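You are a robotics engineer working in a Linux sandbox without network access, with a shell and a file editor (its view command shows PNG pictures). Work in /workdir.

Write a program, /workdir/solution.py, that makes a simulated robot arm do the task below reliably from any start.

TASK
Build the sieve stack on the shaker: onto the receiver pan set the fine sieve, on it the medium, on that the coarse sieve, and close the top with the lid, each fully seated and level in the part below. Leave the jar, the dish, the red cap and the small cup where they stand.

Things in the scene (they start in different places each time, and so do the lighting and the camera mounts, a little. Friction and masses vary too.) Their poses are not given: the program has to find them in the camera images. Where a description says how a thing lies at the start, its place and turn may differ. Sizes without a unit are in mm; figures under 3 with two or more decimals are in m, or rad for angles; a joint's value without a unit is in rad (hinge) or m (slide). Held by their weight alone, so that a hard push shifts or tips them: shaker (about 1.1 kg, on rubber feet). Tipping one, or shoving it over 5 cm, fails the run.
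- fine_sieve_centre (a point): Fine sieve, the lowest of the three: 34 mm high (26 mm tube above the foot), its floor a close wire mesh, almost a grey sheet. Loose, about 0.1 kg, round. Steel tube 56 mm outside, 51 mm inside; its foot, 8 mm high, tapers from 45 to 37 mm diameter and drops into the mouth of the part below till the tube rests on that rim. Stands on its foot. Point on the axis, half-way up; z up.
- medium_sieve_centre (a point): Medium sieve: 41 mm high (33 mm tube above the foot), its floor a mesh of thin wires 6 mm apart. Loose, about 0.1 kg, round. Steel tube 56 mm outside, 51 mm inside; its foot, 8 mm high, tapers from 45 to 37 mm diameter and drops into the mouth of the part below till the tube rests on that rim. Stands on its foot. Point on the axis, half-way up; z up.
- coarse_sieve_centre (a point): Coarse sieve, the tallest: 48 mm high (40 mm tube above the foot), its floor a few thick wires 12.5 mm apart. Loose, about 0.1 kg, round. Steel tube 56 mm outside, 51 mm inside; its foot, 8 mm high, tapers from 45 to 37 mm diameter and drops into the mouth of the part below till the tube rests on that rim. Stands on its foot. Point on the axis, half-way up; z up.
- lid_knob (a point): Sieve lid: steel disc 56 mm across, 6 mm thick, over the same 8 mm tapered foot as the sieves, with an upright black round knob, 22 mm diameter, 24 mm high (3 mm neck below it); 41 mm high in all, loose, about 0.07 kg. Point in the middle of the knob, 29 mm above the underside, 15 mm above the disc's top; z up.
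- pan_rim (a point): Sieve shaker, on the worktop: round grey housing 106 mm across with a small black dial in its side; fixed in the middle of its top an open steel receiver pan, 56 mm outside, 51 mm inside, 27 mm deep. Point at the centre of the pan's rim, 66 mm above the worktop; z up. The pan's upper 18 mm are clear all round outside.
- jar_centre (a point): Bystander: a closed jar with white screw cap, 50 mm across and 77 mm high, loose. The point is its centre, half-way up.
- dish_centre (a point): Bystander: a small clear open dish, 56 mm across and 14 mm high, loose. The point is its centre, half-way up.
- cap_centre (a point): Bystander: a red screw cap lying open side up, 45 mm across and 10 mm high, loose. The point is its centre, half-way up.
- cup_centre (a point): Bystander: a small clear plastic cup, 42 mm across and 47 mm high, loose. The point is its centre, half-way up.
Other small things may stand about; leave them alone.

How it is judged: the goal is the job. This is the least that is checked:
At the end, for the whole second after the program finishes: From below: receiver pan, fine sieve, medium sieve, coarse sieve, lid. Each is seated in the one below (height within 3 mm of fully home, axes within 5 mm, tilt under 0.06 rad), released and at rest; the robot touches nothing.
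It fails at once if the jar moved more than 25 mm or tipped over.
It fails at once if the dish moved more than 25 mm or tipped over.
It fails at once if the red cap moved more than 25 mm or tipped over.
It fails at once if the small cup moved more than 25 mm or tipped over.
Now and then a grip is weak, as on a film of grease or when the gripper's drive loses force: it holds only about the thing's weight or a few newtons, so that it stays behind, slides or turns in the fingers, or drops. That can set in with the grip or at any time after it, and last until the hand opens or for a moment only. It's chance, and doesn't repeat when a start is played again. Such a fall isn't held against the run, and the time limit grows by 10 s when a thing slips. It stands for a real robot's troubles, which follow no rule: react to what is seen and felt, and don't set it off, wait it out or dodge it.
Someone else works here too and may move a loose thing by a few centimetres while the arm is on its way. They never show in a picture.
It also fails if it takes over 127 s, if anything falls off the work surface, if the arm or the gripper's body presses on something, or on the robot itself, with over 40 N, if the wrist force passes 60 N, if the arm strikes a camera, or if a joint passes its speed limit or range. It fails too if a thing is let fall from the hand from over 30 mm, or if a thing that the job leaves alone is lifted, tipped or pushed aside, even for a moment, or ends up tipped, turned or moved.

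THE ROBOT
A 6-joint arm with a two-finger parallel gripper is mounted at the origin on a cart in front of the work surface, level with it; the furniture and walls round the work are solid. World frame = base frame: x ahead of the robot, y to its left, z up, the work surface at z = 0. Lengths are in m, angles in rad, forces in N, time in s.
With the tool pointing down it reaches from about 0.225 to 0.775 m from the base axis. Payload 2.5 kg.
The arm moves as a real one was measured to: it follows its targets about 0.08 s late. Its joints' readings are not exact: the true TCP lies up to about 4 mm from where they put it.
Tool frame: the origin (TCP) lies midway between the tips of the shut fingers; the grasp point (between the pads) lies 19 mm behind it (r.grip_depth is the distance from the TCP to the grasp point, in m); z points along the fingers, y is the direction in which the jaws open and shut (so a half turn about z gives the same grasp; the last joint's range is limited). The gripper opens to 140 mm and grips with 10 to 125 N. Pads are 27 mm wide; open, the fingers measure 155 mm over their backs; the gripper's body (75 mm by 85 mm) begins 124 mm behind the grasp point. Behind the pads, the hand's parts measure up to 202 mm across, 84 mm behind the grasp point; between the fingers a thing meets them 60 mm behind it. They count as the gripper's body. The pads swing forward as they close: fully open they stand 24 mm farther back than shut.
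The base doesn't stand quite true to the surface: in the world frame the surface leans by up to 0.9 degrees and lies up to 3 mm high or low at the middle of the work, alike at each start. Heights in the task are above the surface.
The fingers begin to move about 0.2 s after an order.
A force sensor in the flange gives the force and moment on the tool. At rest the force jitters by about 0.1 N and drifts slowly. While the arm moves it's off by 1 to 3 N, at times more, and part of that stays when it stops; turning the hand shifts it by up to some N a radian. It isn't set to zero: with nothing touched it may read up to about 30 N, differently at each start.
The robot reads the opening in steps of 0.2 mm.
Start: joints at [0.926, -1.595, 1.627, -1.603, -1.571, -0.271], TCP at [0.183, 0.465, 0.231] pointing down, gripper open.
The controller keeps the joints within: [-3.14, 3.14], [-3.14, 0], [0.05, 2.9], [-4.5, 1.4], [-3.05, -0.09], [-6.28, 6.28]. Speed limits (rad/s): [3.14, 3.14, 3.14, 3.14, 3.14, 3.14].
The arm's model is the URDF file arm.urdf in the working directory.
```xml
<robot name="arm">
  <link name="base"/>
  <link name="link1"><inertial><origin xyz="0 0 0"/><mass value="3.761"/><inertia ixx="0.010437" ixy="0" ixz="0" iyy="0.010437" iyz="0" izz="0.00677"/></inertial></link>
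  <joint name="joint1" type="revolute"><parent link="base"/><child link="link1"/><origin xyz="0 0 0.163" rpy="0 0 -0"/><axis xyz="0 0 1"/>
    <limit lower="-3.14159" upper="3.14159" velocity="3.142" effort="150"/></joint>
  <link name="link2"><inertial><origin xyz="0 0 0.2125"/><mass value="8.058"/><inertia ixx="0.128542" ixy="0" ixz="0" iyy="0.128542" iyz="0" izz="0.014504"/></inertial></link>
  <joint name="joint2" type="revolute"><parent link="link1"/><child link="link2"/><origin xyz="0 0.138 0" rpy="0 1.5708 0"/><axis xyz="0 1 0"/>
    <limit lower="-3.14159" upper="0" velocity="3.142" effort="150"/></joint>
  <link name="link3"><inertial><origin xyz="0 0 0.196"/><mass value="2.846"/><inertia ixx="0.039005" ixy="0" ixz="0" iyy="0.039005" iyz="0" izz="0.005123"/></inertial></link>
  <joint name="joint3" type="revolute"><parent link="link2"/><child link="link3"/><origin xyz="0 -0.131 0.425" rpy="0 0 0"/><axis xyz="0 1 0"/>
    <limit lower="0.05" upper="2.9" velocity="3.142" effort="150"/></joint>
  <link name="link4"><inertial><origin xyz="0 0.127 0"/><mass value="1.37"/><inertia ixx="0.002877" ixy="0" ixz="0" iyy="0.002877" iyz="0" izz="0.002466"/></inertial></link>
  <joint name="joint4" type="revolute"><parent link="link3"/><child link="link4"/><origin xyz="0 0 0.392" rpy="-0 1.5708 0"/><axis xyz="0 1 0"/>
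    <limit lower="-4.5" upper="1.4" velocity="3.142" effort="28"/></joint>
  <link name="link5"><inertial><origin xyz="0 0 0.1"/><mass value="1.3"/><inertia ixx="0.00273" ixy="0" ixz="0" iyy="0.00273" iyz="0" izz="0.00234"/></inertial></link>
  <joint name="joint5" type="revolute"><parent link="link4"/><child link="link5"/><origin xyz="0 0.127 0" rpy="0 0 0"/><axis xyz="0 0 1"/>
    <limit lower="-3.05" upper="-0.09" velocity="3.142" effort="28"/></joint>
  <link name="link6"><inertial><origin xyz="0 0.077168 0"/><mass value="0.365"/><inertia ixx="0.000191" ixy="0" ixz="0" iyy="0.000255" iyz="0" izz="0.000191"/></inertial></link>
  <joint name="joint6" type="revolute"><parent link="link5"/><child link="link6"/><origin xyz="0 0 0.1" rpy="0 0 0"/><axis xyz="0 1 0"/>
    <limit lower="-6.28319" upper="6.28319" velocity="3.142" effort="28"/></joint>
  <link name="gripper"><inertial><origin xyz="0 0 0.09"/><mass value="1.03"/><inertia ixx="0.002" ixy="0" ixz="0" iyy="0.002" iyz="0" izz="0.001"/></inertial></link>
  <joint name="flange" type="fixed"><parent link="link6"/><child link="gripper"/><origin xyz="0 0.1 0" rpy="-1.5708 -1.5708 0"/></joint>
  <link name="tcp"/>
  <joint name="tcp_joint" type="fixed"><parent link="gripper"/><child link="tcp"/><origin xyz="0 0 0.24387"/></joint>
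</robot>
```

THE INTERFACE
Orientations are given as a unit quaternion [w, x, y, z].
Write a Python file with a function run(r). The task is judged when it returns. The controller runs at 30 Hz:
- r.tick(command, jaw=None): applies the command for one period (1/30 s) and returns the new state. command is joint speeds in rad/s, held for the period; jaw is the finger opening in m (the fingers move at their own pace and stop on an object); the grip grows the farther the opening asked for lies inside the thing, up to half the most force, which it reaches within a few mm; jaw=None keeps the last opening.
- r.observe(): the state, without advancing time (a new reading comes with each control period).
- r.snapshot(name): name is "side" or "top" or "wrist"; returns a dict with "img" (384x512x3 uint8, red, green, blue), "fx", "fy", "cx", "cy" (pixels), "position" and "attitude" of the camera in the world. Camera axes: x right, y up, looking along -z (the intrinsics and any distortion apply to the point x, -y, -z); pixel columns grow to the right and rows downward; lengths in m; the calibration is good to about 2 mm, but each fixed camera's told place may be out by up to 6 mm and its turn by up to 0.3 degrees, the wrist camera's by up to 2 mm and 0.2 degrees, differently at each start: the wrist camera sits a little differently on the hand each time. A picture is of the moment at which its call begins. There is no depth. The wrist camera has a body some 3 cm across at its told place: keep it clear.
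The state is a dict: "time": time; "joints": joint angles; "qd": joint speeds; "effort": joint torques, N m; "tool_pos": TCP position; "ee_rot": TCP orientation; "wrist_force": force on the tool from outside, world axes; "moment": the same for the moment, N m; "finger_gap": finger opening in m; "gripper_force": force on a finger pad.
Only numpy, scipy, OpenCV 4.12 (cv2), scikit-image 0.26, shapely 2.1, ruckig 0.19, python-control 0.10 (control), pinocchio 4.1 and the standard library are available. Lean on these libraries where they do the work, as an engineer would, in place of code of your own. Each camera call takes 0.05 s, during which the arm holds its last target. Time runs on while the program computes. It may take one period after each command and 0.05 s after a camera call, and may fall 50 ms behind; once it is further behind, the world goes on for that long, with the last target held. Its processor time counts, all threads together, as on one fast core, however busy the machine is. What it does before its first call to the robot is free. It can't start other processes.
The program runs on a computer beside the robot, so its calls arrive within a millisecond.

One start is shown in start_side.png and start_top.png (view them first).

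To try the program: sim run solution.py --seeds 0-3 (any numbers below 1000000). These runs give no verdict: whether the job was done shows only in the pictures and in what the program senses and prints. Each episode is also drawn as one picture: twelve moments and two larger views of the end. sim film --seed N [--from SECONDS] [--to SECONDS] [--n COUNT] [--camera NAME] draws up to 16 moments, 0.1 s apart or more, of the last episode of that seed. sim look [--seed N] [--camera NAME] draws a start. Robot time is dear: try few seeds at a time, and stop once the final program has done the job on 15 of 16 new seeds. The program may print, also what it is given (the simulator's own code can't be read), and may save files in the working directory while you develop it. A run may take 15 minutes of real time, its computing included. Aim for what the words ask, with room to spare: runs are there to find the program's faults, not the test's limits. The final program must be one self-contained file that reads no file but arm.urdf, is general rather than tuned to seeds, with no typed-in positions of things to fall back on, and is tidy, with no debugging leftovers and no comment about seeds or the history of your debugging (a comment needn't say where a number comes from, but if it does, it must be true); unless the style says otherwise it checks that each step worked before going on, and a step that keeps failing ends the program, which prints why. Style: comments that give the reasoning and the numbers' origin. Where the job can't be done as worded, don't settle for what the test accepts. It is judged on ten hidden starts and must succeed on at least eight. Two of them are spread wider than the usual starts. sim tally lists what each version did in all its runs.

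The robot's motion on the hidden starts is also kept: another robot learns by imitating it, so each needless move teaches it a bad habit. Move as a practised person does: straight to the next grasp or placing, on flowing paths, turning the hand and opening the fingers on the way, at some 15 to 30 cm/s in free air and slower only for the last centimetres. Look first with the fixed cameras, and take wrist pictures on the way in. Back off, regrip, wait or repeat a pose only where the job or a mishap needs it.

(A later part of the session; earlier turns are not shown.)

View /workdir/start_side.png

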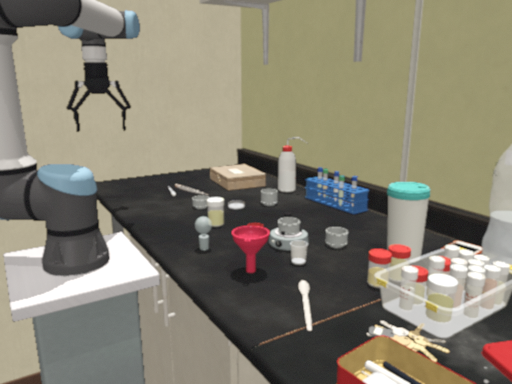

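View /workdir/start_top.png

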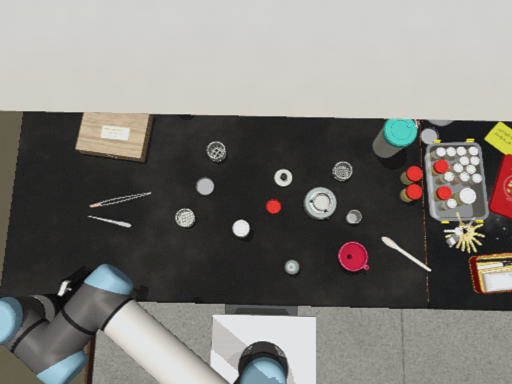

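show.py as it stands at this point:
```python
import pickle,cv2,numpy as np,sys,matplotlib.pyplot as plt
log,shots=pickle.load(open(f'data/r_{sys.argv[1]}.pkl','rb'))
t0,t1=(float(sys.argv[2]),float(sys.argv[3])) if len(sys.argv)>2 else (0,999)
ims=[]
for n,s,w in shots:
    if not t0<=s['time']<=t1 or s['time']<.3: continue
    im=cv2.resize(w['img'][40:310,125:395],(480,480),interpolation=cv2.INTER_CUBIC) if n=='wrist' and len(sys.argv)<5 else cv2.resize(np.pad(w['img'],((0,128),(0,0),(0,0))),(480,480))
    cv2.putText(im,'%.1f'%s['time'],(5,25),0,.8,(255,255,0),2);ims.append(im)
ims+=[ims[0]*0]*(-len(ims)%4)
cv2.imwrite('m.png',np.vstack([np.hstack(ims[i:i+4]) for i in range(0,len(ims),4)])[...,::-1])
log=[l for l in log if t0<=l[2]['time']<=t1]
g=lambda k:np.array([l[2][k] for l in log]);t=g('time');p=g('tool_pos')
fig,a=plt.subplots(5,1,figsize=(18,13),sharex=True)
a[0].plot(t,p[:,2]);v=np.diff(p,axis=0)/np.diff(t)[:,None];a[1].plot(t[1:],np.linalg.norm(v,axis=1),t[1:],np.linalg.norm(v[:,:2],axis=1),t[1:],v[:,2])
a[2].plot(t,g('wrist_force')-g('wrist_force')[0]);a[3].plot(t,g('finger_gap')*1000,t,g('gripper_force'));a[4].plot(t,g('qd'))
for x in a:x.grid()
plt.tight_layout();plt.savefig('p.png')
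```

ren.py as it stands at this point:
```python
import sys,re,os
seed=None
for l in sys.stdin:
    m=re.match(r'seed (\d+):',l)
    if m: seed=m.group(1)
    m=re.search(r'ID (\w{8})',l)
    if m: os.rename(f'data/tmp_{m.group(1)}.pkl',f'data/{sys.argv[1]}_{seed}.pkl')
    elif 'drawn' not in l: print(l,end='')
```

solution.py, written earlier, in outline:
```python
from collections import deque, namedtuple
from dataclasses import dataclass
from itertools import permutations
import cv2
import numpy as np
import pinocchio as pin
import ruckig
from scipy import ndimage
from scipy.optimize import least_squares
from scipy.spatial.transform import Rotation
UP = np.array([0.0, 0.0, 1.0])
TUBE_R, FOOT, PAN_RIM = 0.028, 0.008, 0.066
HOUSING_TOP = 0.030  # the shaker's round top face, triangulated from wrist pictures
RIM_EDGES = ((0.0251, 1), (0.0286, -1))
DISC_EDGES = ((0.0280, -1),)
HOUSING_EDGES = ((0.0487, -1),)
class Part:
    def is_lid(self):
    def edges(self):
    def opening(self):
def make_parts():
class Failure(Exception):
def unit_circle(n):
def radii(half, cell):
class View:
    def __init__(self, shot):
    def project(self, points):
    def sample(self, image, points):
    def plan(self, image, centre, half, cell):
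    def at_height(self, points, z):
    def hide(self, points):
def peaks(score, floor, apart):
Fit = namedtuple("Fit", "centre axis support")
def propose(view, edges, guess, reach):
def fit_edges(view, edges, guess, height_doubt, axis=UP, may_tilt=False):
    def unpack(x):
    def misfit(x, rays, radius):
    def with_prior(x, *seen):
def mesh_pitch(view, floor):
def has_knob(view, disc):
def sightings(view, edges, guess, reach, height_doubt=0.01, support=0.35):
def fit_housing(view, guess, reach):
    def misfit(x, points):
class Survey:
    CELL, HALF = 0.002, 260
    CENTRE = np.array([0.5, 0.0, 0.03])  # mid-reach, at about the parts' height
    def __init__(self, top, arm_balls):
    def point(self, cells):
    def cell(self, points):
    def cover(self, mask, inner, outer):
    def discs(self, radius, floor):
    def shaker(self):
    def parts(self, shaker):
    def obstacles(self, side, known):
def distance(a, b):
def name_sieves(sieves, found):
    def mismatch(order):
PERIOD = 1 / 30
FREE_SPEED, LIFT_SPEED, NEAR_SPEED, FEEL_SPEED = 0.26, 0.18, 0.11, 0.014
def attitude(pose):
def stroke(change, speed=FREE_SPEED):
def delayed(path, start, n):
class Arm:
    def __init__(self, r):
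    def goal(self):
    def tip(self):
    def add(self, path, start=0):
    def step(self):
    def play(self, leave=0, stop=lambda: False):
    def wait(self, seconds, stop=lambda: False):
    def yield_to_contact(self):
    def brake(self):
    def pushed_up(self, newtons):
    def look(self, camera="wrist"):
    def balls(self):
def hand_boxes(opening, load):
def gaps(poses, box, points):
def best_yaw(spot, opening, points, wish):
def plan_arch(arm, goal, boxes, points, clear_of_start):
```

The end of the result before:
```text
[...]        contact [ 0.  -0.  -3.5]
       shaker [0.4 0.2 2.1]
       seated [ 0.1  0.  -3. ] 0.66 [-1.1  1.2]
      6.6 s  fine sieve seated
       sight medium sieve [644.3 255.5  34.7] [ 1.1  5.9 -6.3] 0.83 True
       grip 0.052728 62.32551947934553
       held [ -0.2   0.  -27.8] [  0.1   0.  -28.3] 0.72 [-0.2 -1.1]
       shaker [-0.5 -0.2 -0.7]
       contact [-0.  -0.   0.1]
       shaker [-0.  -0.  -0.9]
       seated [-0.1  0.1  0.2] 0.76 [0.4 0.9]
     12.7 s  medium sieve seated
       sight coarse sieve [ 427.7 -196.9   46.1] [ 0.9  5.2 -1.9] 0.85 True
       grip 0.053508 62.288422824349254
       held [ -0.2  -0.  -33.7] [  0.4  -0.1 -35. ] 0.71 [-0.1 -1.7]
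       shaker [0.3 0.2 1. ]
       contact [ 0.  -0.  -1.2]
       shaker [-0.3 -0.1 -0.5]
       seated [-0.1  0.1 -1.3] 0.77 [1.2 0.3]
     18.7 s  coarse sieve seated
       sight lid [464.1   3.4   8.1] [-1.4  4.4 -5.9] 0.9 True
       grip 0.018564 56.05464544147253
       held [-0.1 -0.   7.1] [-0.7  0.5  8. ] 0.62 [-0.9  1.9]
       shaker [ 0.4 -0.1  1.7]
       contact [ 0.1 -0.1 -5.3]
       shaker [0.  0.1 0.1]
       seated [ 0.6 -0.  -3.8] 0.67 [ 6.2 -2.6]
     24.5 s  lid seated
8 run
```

```bash
cd /workdir; cat > a10.py <<'E'
from solution import *
import pickle
np.set_printoptions(precision=2,suppress=True)
ims=[];A=[]
for s in range(1,9):
    log,sh=pickle.load(open(f'data/r_{s}.pkl','rb'))
    for n,st,w in sh[2:]:
        if n!='wrist':continue
        if (s==3 and st['time']<7.5) or (s==5 and st['time']>19.5) or (s==4 and st['time']>19.5): ims.append(cv2.resize(w['img'][110:290,175:355],(480,480),interpolation=cv2.INTER_CUBIC))
        if st['tool_pos'][2]<.09 and st['finger_gap']>.045 and st['gripper_force']==0 and abs(st['qd']).max()>.03:
            v=View(w)
            for p in make_parts():
                if p.is_lid!=(st['finger_gap']<.05):continue
                for f in sightings(v,p.edges,np.r_[st['tool_pos'][:2],p.face-.004],.045)[:1]:
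                    if p.is_lid or mesh_pitch(v,f.centre-(p.face-FOOT)*UP)==p.pitch:A.append((s,p.is_lid,*f.centre[:2],f.centre[2]-p.face))
A=np.array(A);X=np.c_[np.ones(len(A)),A[:,2]-.5,A[:,3],A[:,1]];c=np.linalg.lstsq(X,A[:,4],rcond=None)[0];print(c*1000);print(np.c_[A[:,:2],(A[:,4]-X@c)*1000].T)
ims+=[ims[0]*0]*(-len(ims)%4)
cv2.imwrite('m.png',np.vstack([np.hstack(ims[i:i+4]) for i in range(0,len(ims),4)])[...,::-1])
E
python a10.py; python show.py 6 2 6; cp p.png p6.png; python a10.py >/dev/null
```

View /workdir/m.png

View /workdir/p6.png

```text
[ -3.59   2.99 -10.62  -1.93]
[[ 1.    1.    1.    1.    2.    2.    2.    2.    3.    3.    3.    3.
   4.    4.    4.    4.    5.    5.    5.    5.    6.    6.    6.    7.
   7.    7.    7.    8.    8.    8.    8.  ]
 [ 0.    0.    0.    1.    0.    0.    0.    1.    0.    0.    0.    1.
   0.    0.    0.    1.    0.    0.    0.    1.    0.    0.    0.    0.
   0.    0.    1.    0.    0.    0.    1.  ]
 [ 0.02  0.76 -0.67 -0.65 -1.16  0.01 -0.42  2.74  0.79  0.04 -0.21  1.88
  -0.81 -1.85 -1.48 -3.26  0.41 -1.44 -0.84 -0.07  0.41  2.15  2.01  0.17
   0.7   1.54 -0.47  0.49 -0.47 -0.18 -0.16]]
```

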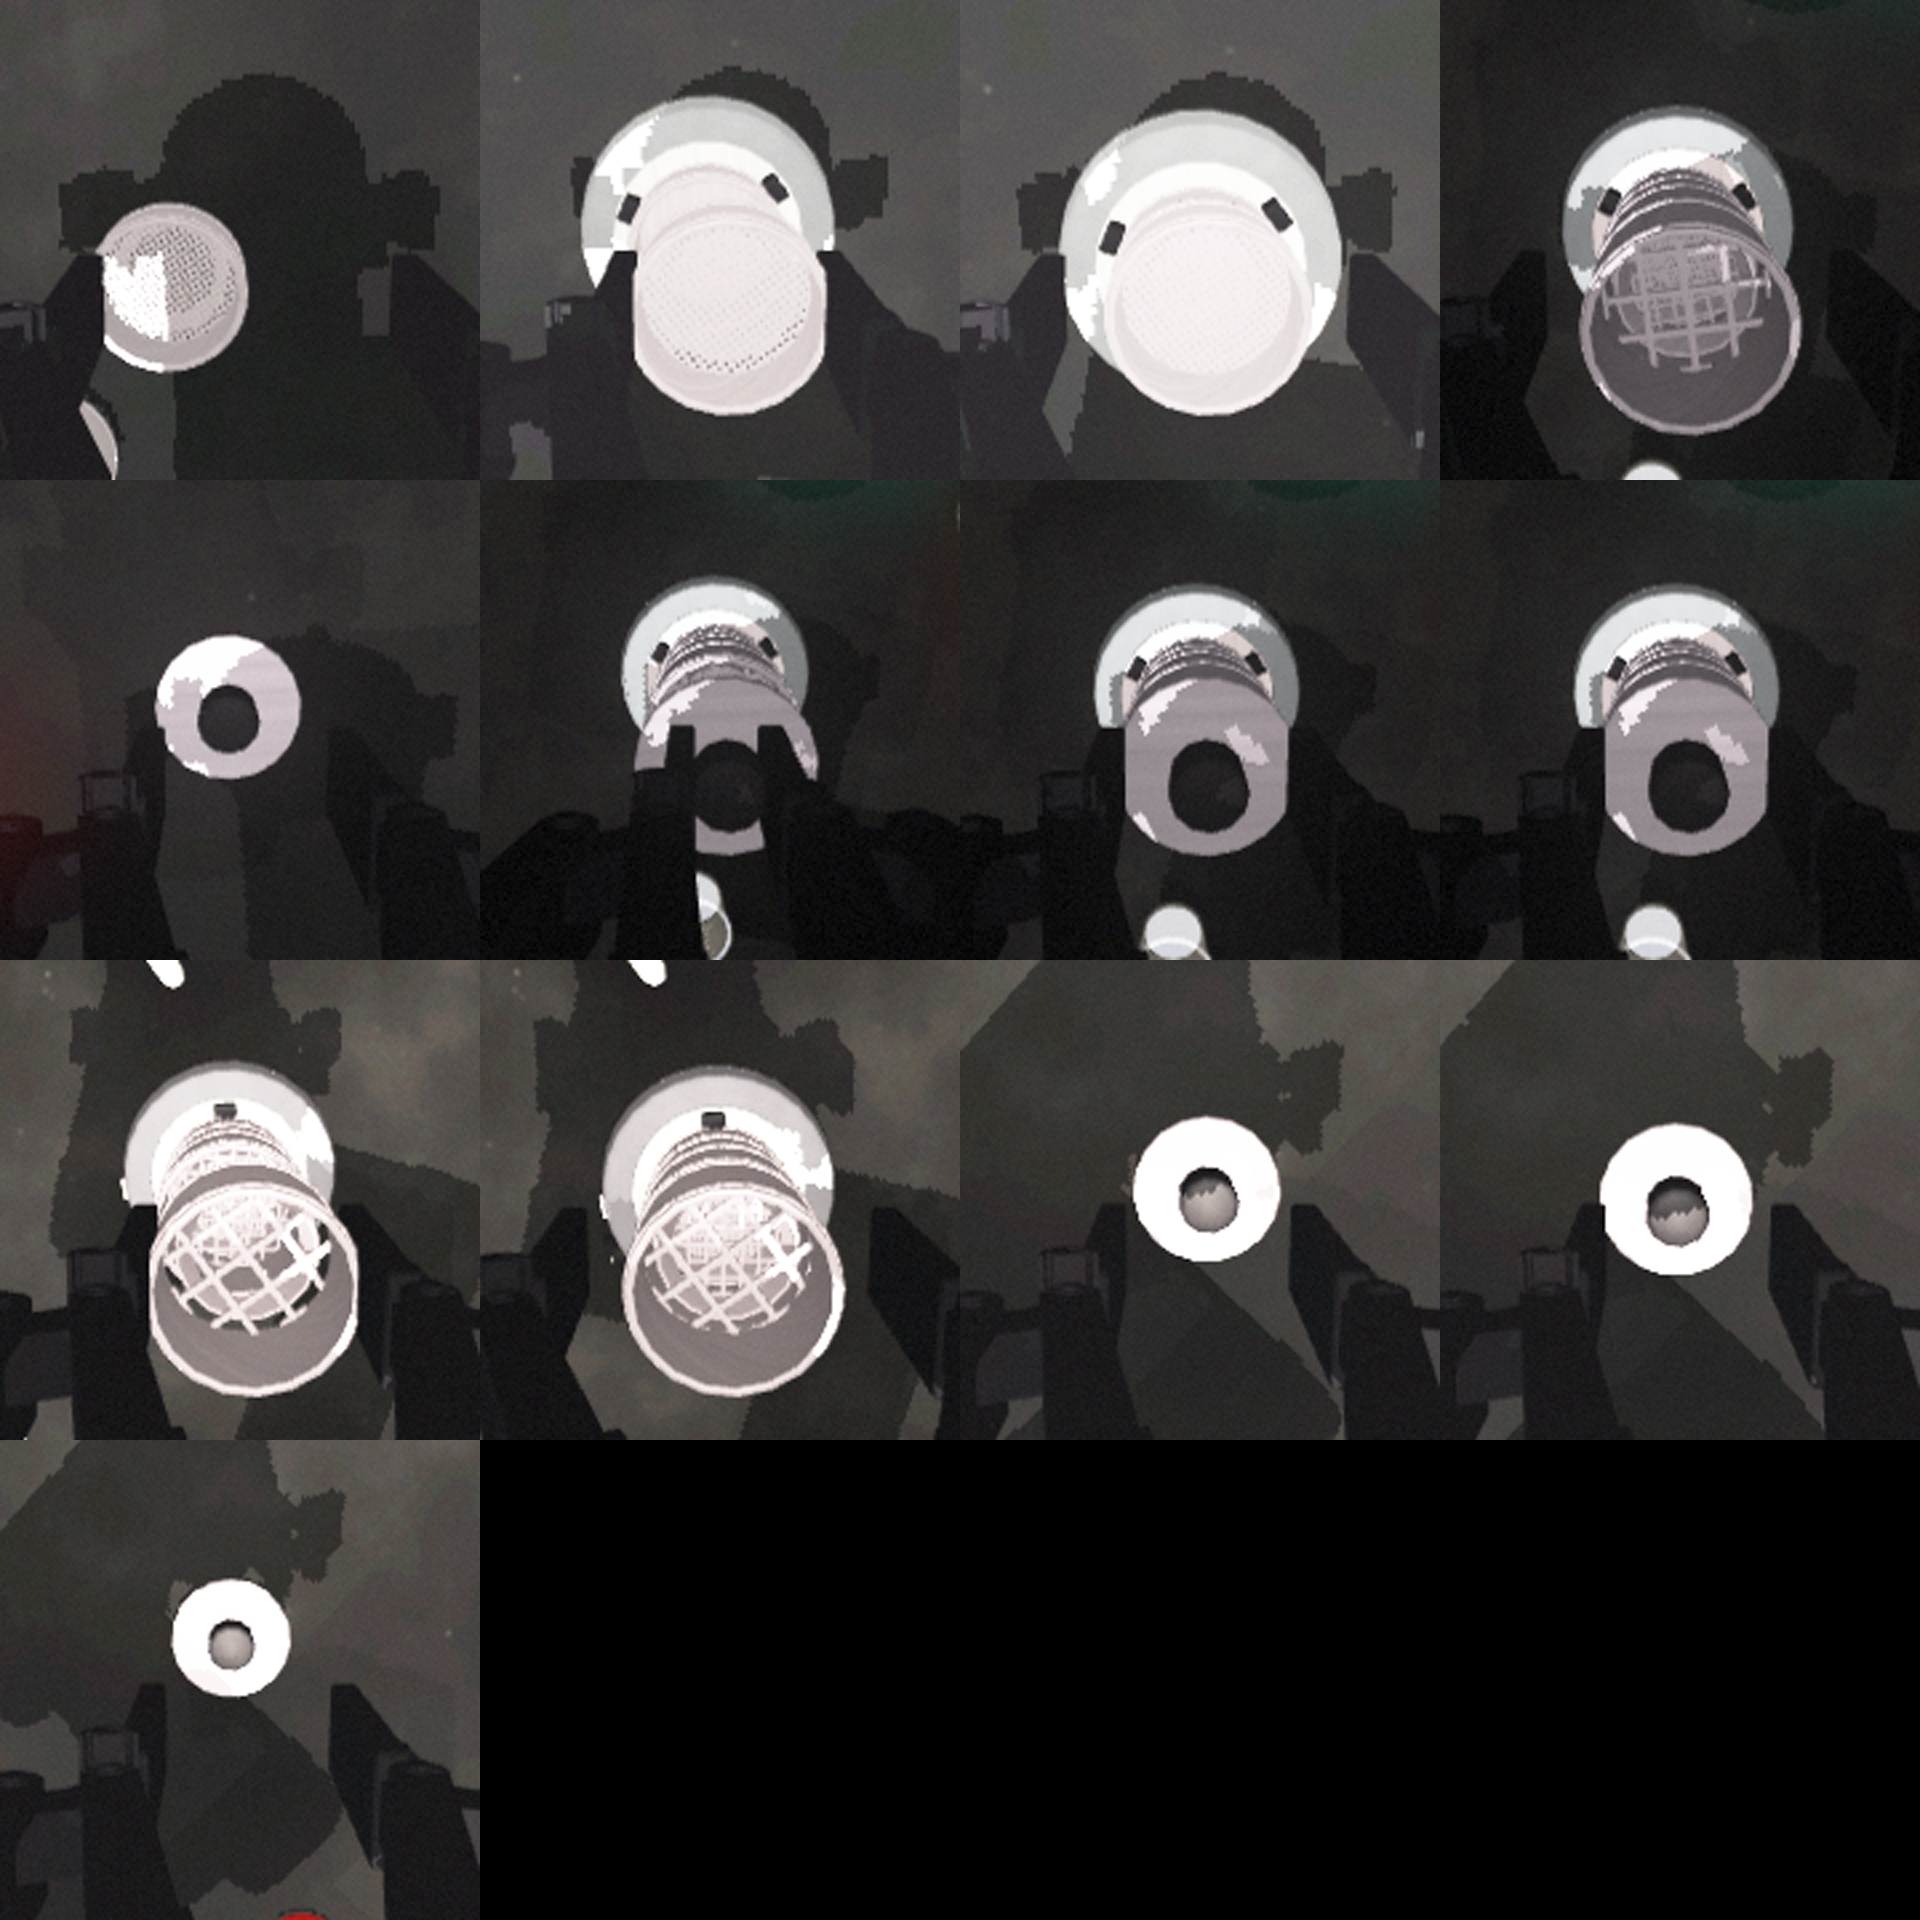

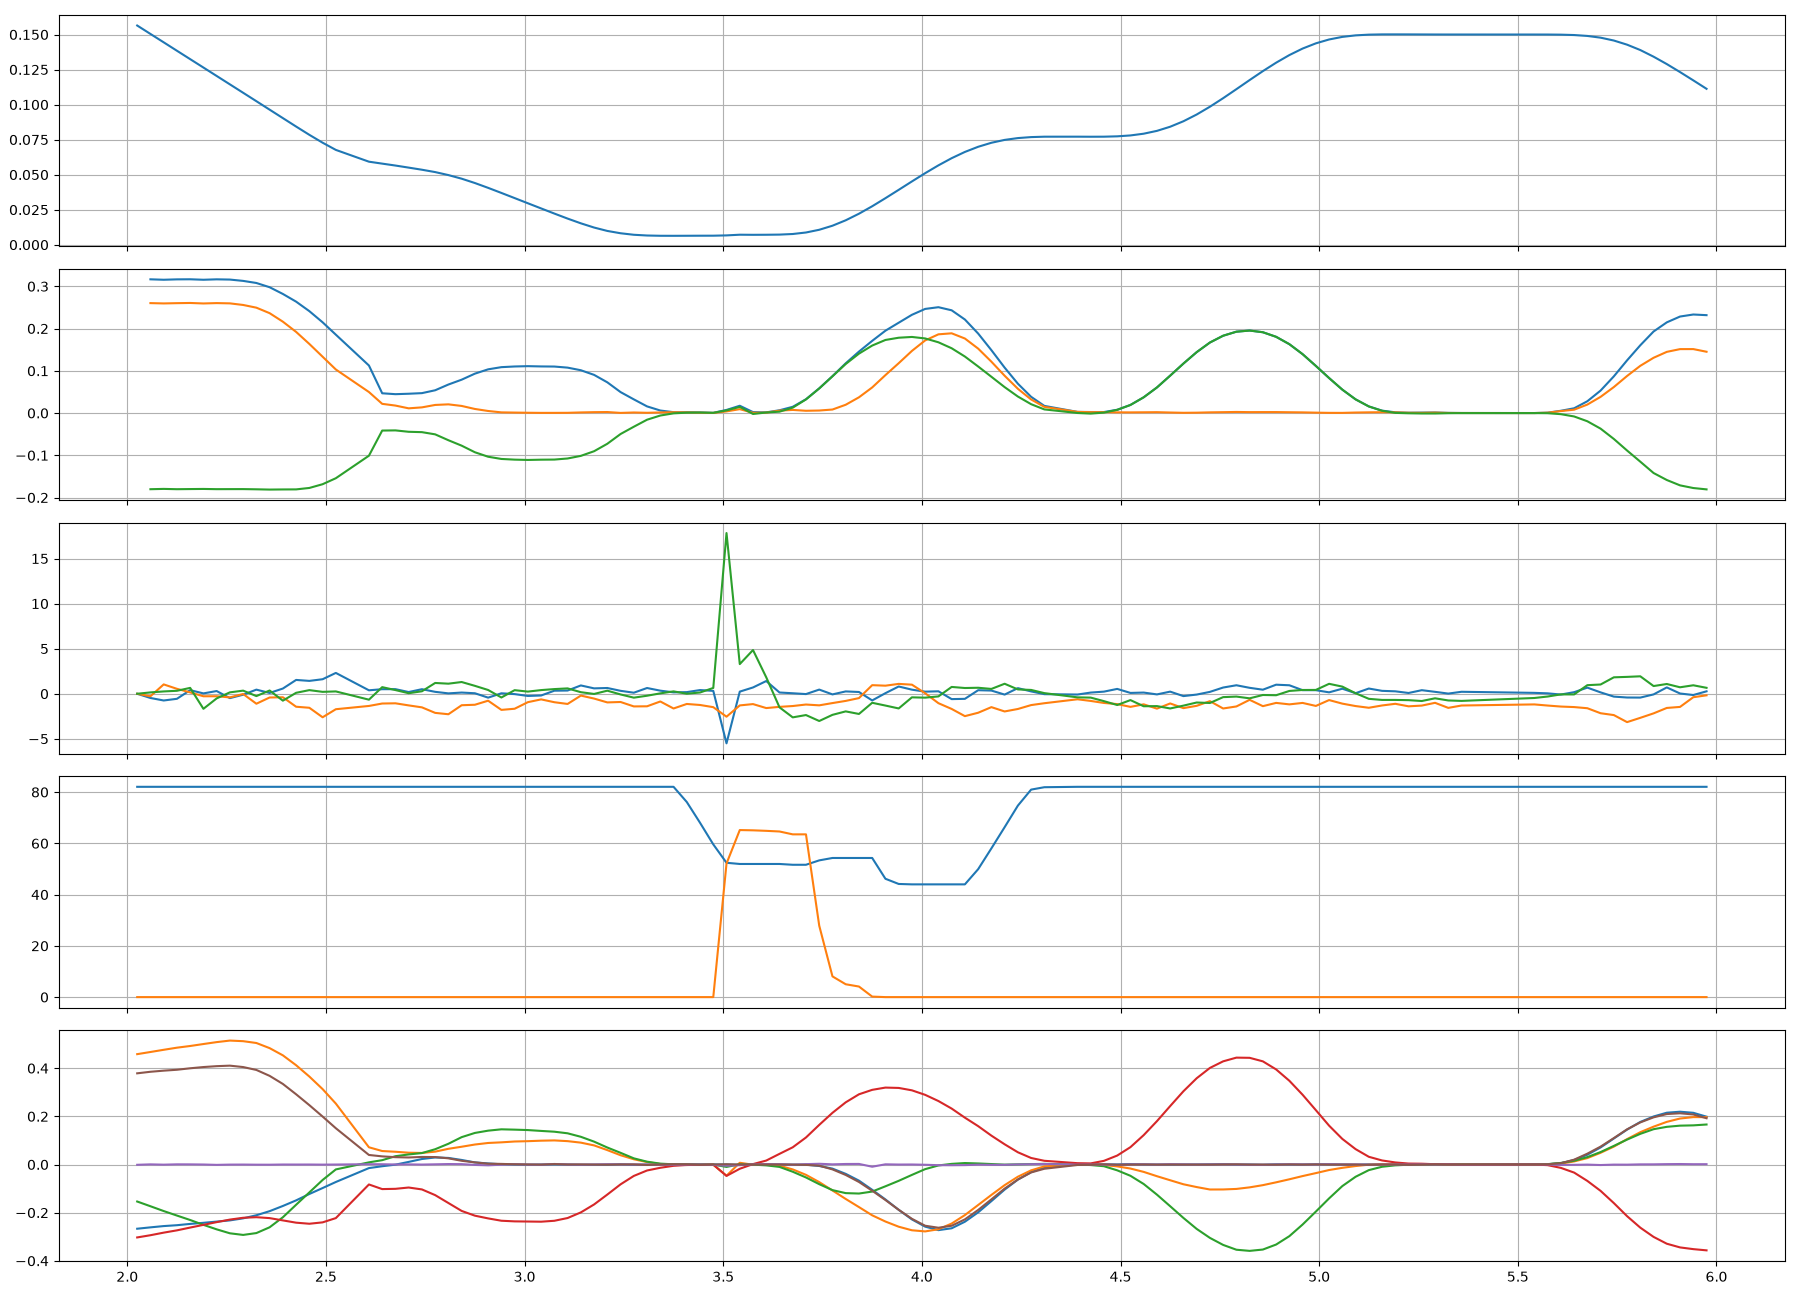

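```bash
cd /workdir; cat solution.py > drop.py; cat >> drop.py <<'E'

def run(r):
    import pickle,hashlib
    j=Job(r);arm=j.arm;j.survey();j.stack_yaw=np.arctan2(j.shaker[1],j.shaker[0])
    rng=np.random.default_rng(int(j.shaker[0]*1e6));sh=[]
    global has_knob; has_knob=lambda *a:True
    for k,part in enumerate(j.parts):
        try: j.pick(part,0)
        except Mishap as e: print(e);arm.add(stroke(.1*UP));arm.play();continue
        goal=np.r_[j.seat+(.05+.025*k)*UP,j.stack_yaw,0]
        plan_arch(arm,goal,hand_boxes(part.width,part),j.obstacles(but=part),arm.tip[2]+.015)
        arm.play(leave=int(len(arm.plan)*rng.uniform(.3,.8)));arm.jaw=part.width+.002;arm.wait(.3);print('DROP',part.name,arm.tip.round(3))
        arm.brake();arm.jaw=.082;arm.add(stroke(max(0,.16-arm.goal[2])*UP));arm.wait(1.0)
        sh.append(('wrist',r.observe(),r.snapshot('wrist')));j.loose.remove(part)
    h=hashlib.md5(j.shaker.tobytes()).hexdigest()[:8]; print('ID',h)
    pickle.dump(sh,open('data/tmp_%s.pkl'%h,'wb'))
E
sim run drop.py --seeds 9-14 | python ren.py d | grep -v -e sight -e grip; python -c "
import pickle,cv2,numpy as np
R=[]
for s in range(9,15):
    im=[w['img'][:330,20:490] for _,_,w in pickle.load(open(f'data/d_{s}.pkl','rb'))];R.append(np.hstack(im+[im[0]*0]*(4-len(im))))
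cv2.imwrite('m.png',np.vstack(R)[...,::-1])"
```

View /workdir/m.png

```text
seed 9: ran (26.43 s, 0.13 s of it while the program computed)
  peaks (forces smoothed over 0.04 s; joint_speed as a share of its limit): {'wrist_N': 10.8, 'joint_speed': 0.34}; upsets: ['fine_sieve was moved 22 mm at 3.0 s']
  printed:
    DROP fine sieve [ 0.67  -0.228  0.173]
    DROP medium sieve [ 0.627 -0.183  0.173]
    DROP coarse sieve [ 0.567 -0.007  0.196]
    DROP lid [ 0.583 -0.026  0.221]
seed 10: ran (21.52 s, 0.08 s of it while the program computed)
  peaks (forces smoothed over 0.04 s; joint_speed as a share of its limit): {'wrist_N': 11.0, 'joint_speed': 0.35}
  printed:
    DROP fine sieve [ 0.54  -0.175  0.146]
    DROP medium sieve [ 0.54 -0.08  0.17]
    DROP coarse sieve [ 0.589 -0.078  0.127]
    DROP lid [0.56  0.028 0.177]
seed 11: ran (22.97 s, 0.11 s of it while the program computed)
  peaks (forces smoothed over 0.04 s; joint_speed as a share of its limit): {'wrist_N': 10.29, 'joint_speed': 0.48}
  printed:
    DROP fine sieve [0.418 0.2   0.143]
    DROP medium sieve [ 0.509 -0.049  0.166]
    DROP coarse sieve [0.48  0.216 0.196]
    DROP lid [0.395 0.214 0.211]
seed 12: ran (21.04 s, 0.11 s of it while the program computed)
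  peaks (forces smoothed over 0.04 s; joint_speed as a share of its limit): {'wrist_N': 9.21, 'joint_speed': 0.47}
  printed:
    DROP fine sieve [0.672 0.132 0.113]
    DROP medium sieve [0.587 0.102 0.104]
    DROP coarse sieve [ 0.607 -0.212  0.132]
    DROP lid [0.684 0.061 0.213]
seed 13: ran (21.42 s, 0.16 s of it while the program computed)
  peaks (forces smoothed over 0.04 s; joint_speed as a share of its limit): {'wrist_N': 12.9, 'joint_speed': 0.26}; upsets: ['fine_sieve was moved 32 mm at 0.8 s']
  printed:
    DROP fine sieve [0.509 0.226 0.157]
    DROP medium sieve [0.552 0.114 0.171]
    DROP coarse sieve [0.636 0.103 0.129]
    DROP lid [ 0.446 -0.076  0.154]
seed 14: ran (20.55 s, 0.05 s of it while the program computed)
  peaks (forces smoothed over 0.04 s; joint_speed as a share of its limit): {'wrist_N': 10.64, 'joint_speed': 0.21}
  printed:
    DROP fine sieve [0.516 0.149 0.123]
    DROP medium sieve [0.622 0.13  0.154]
    DROP coarse sieve [0.519 0.266 0.076]
    DROP lid [ 0.589 -0.031  0.173]
6 run
```

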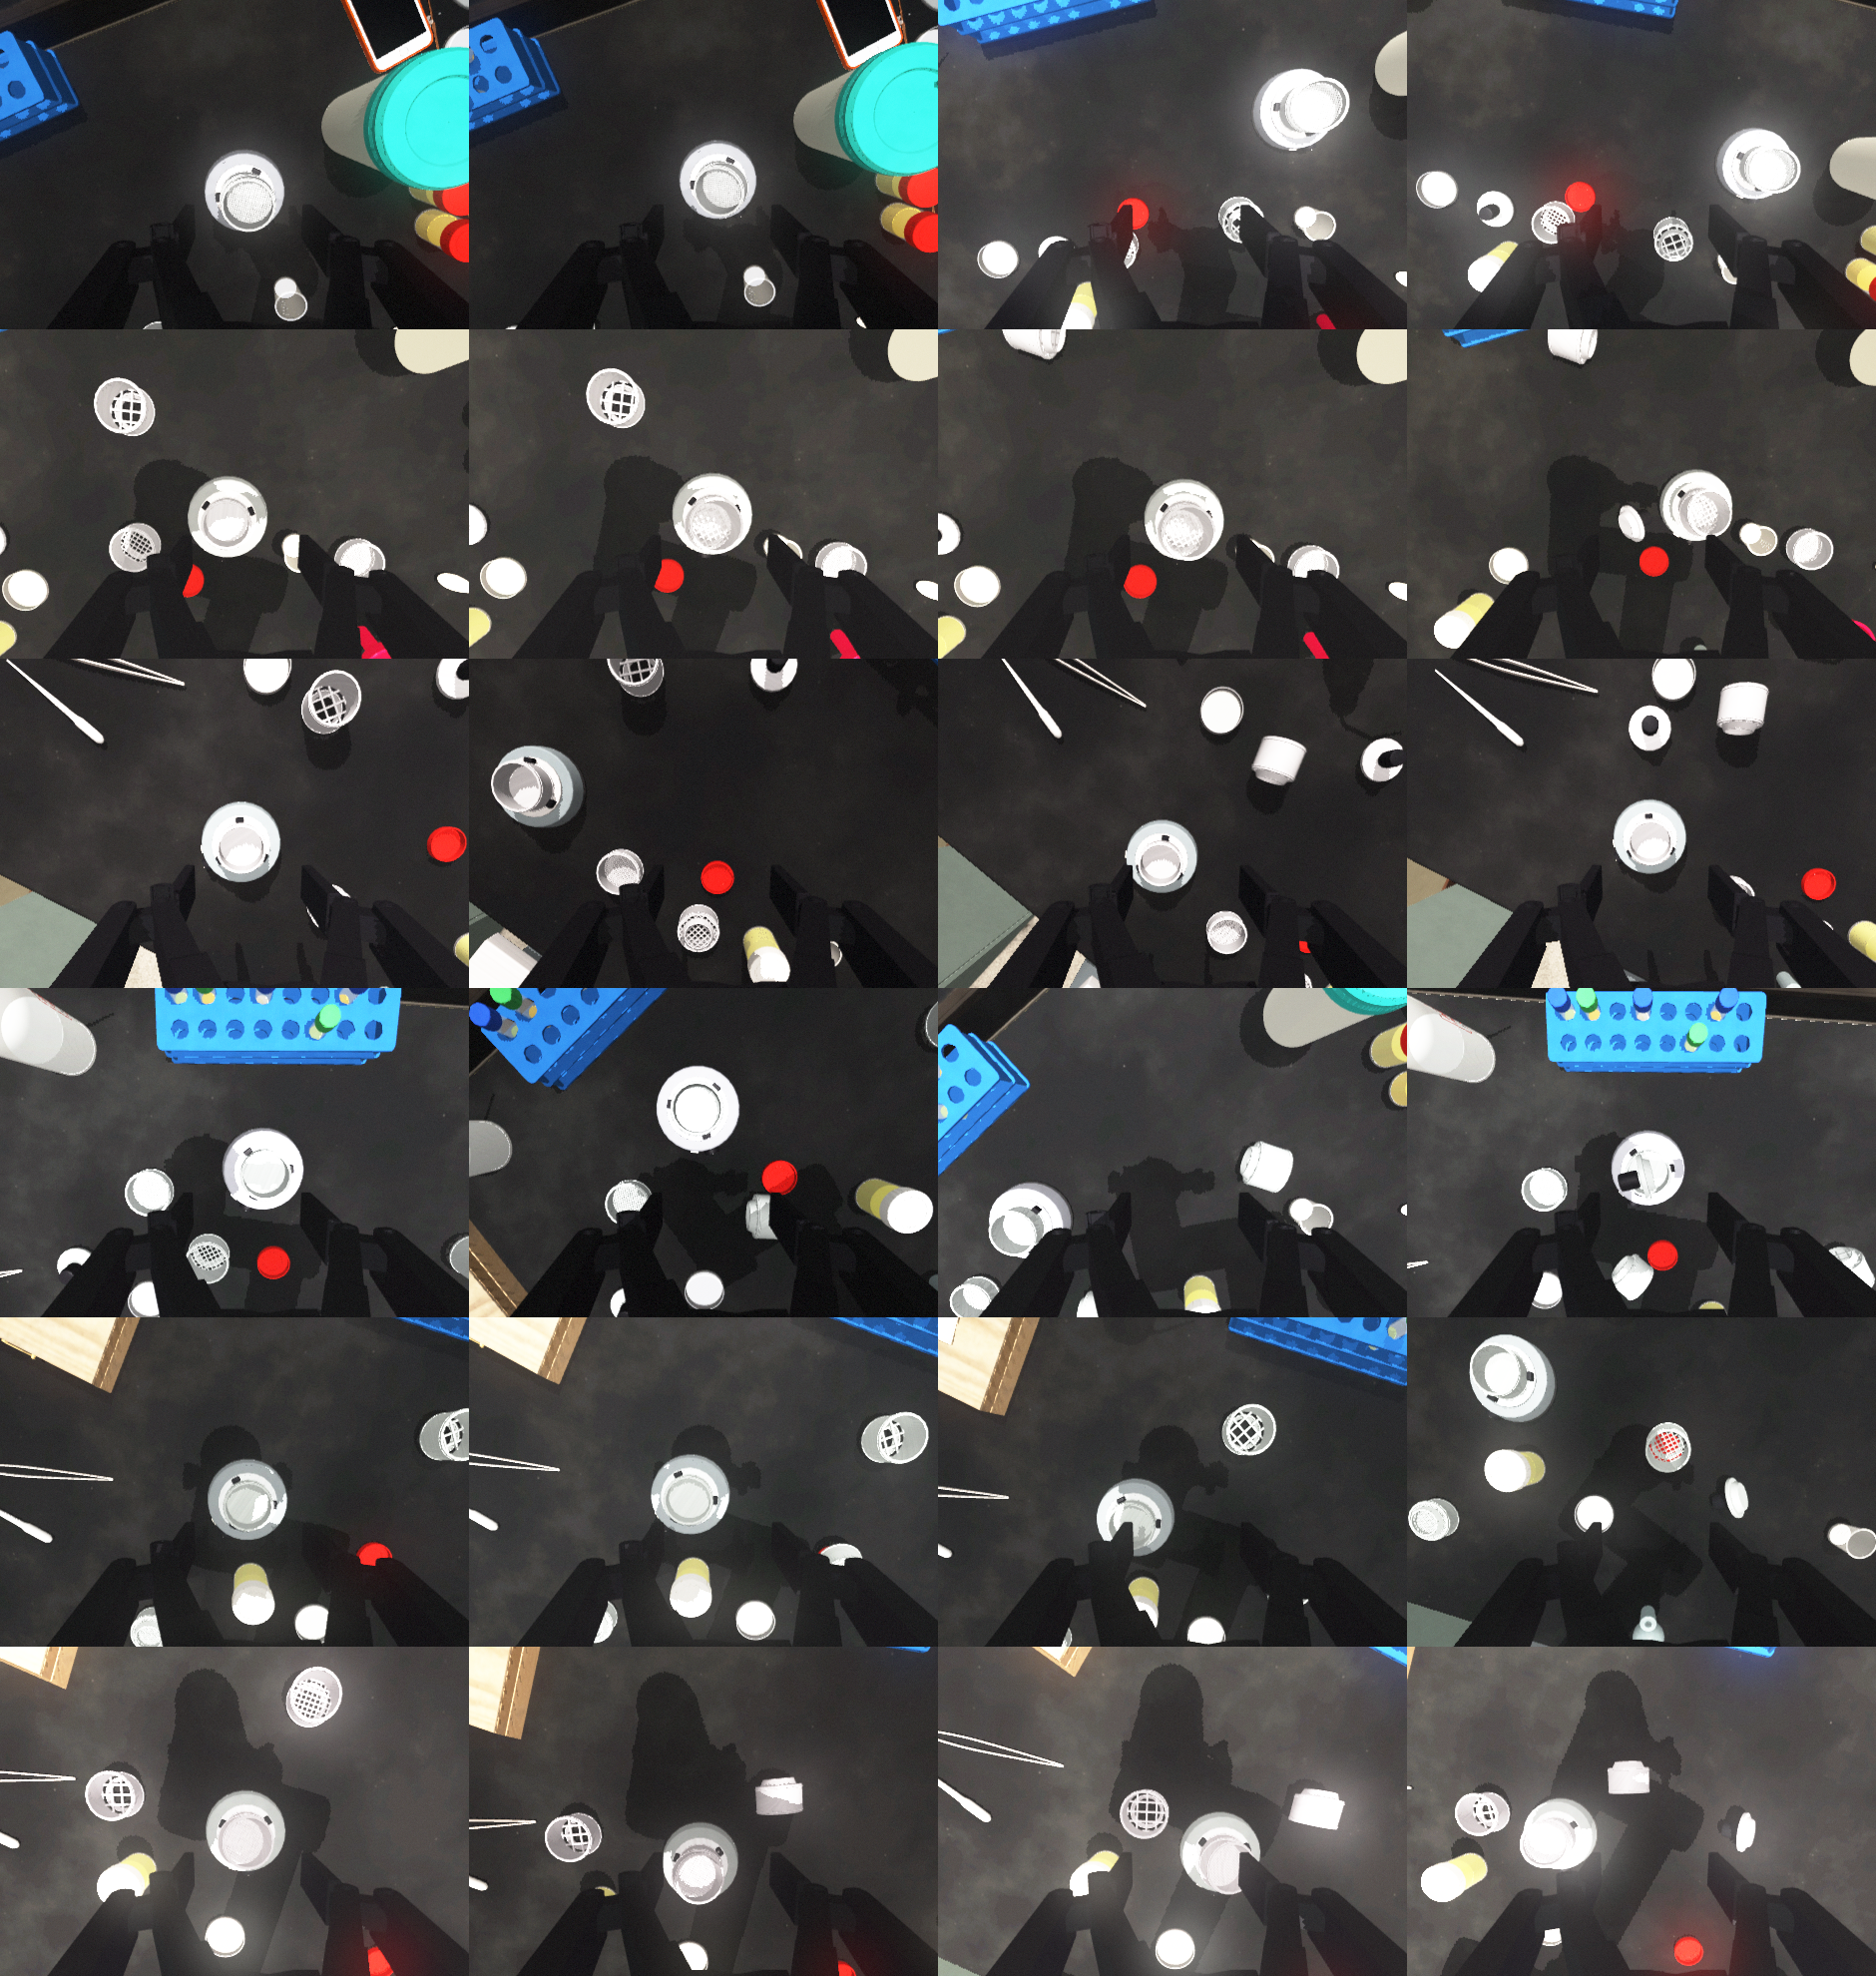

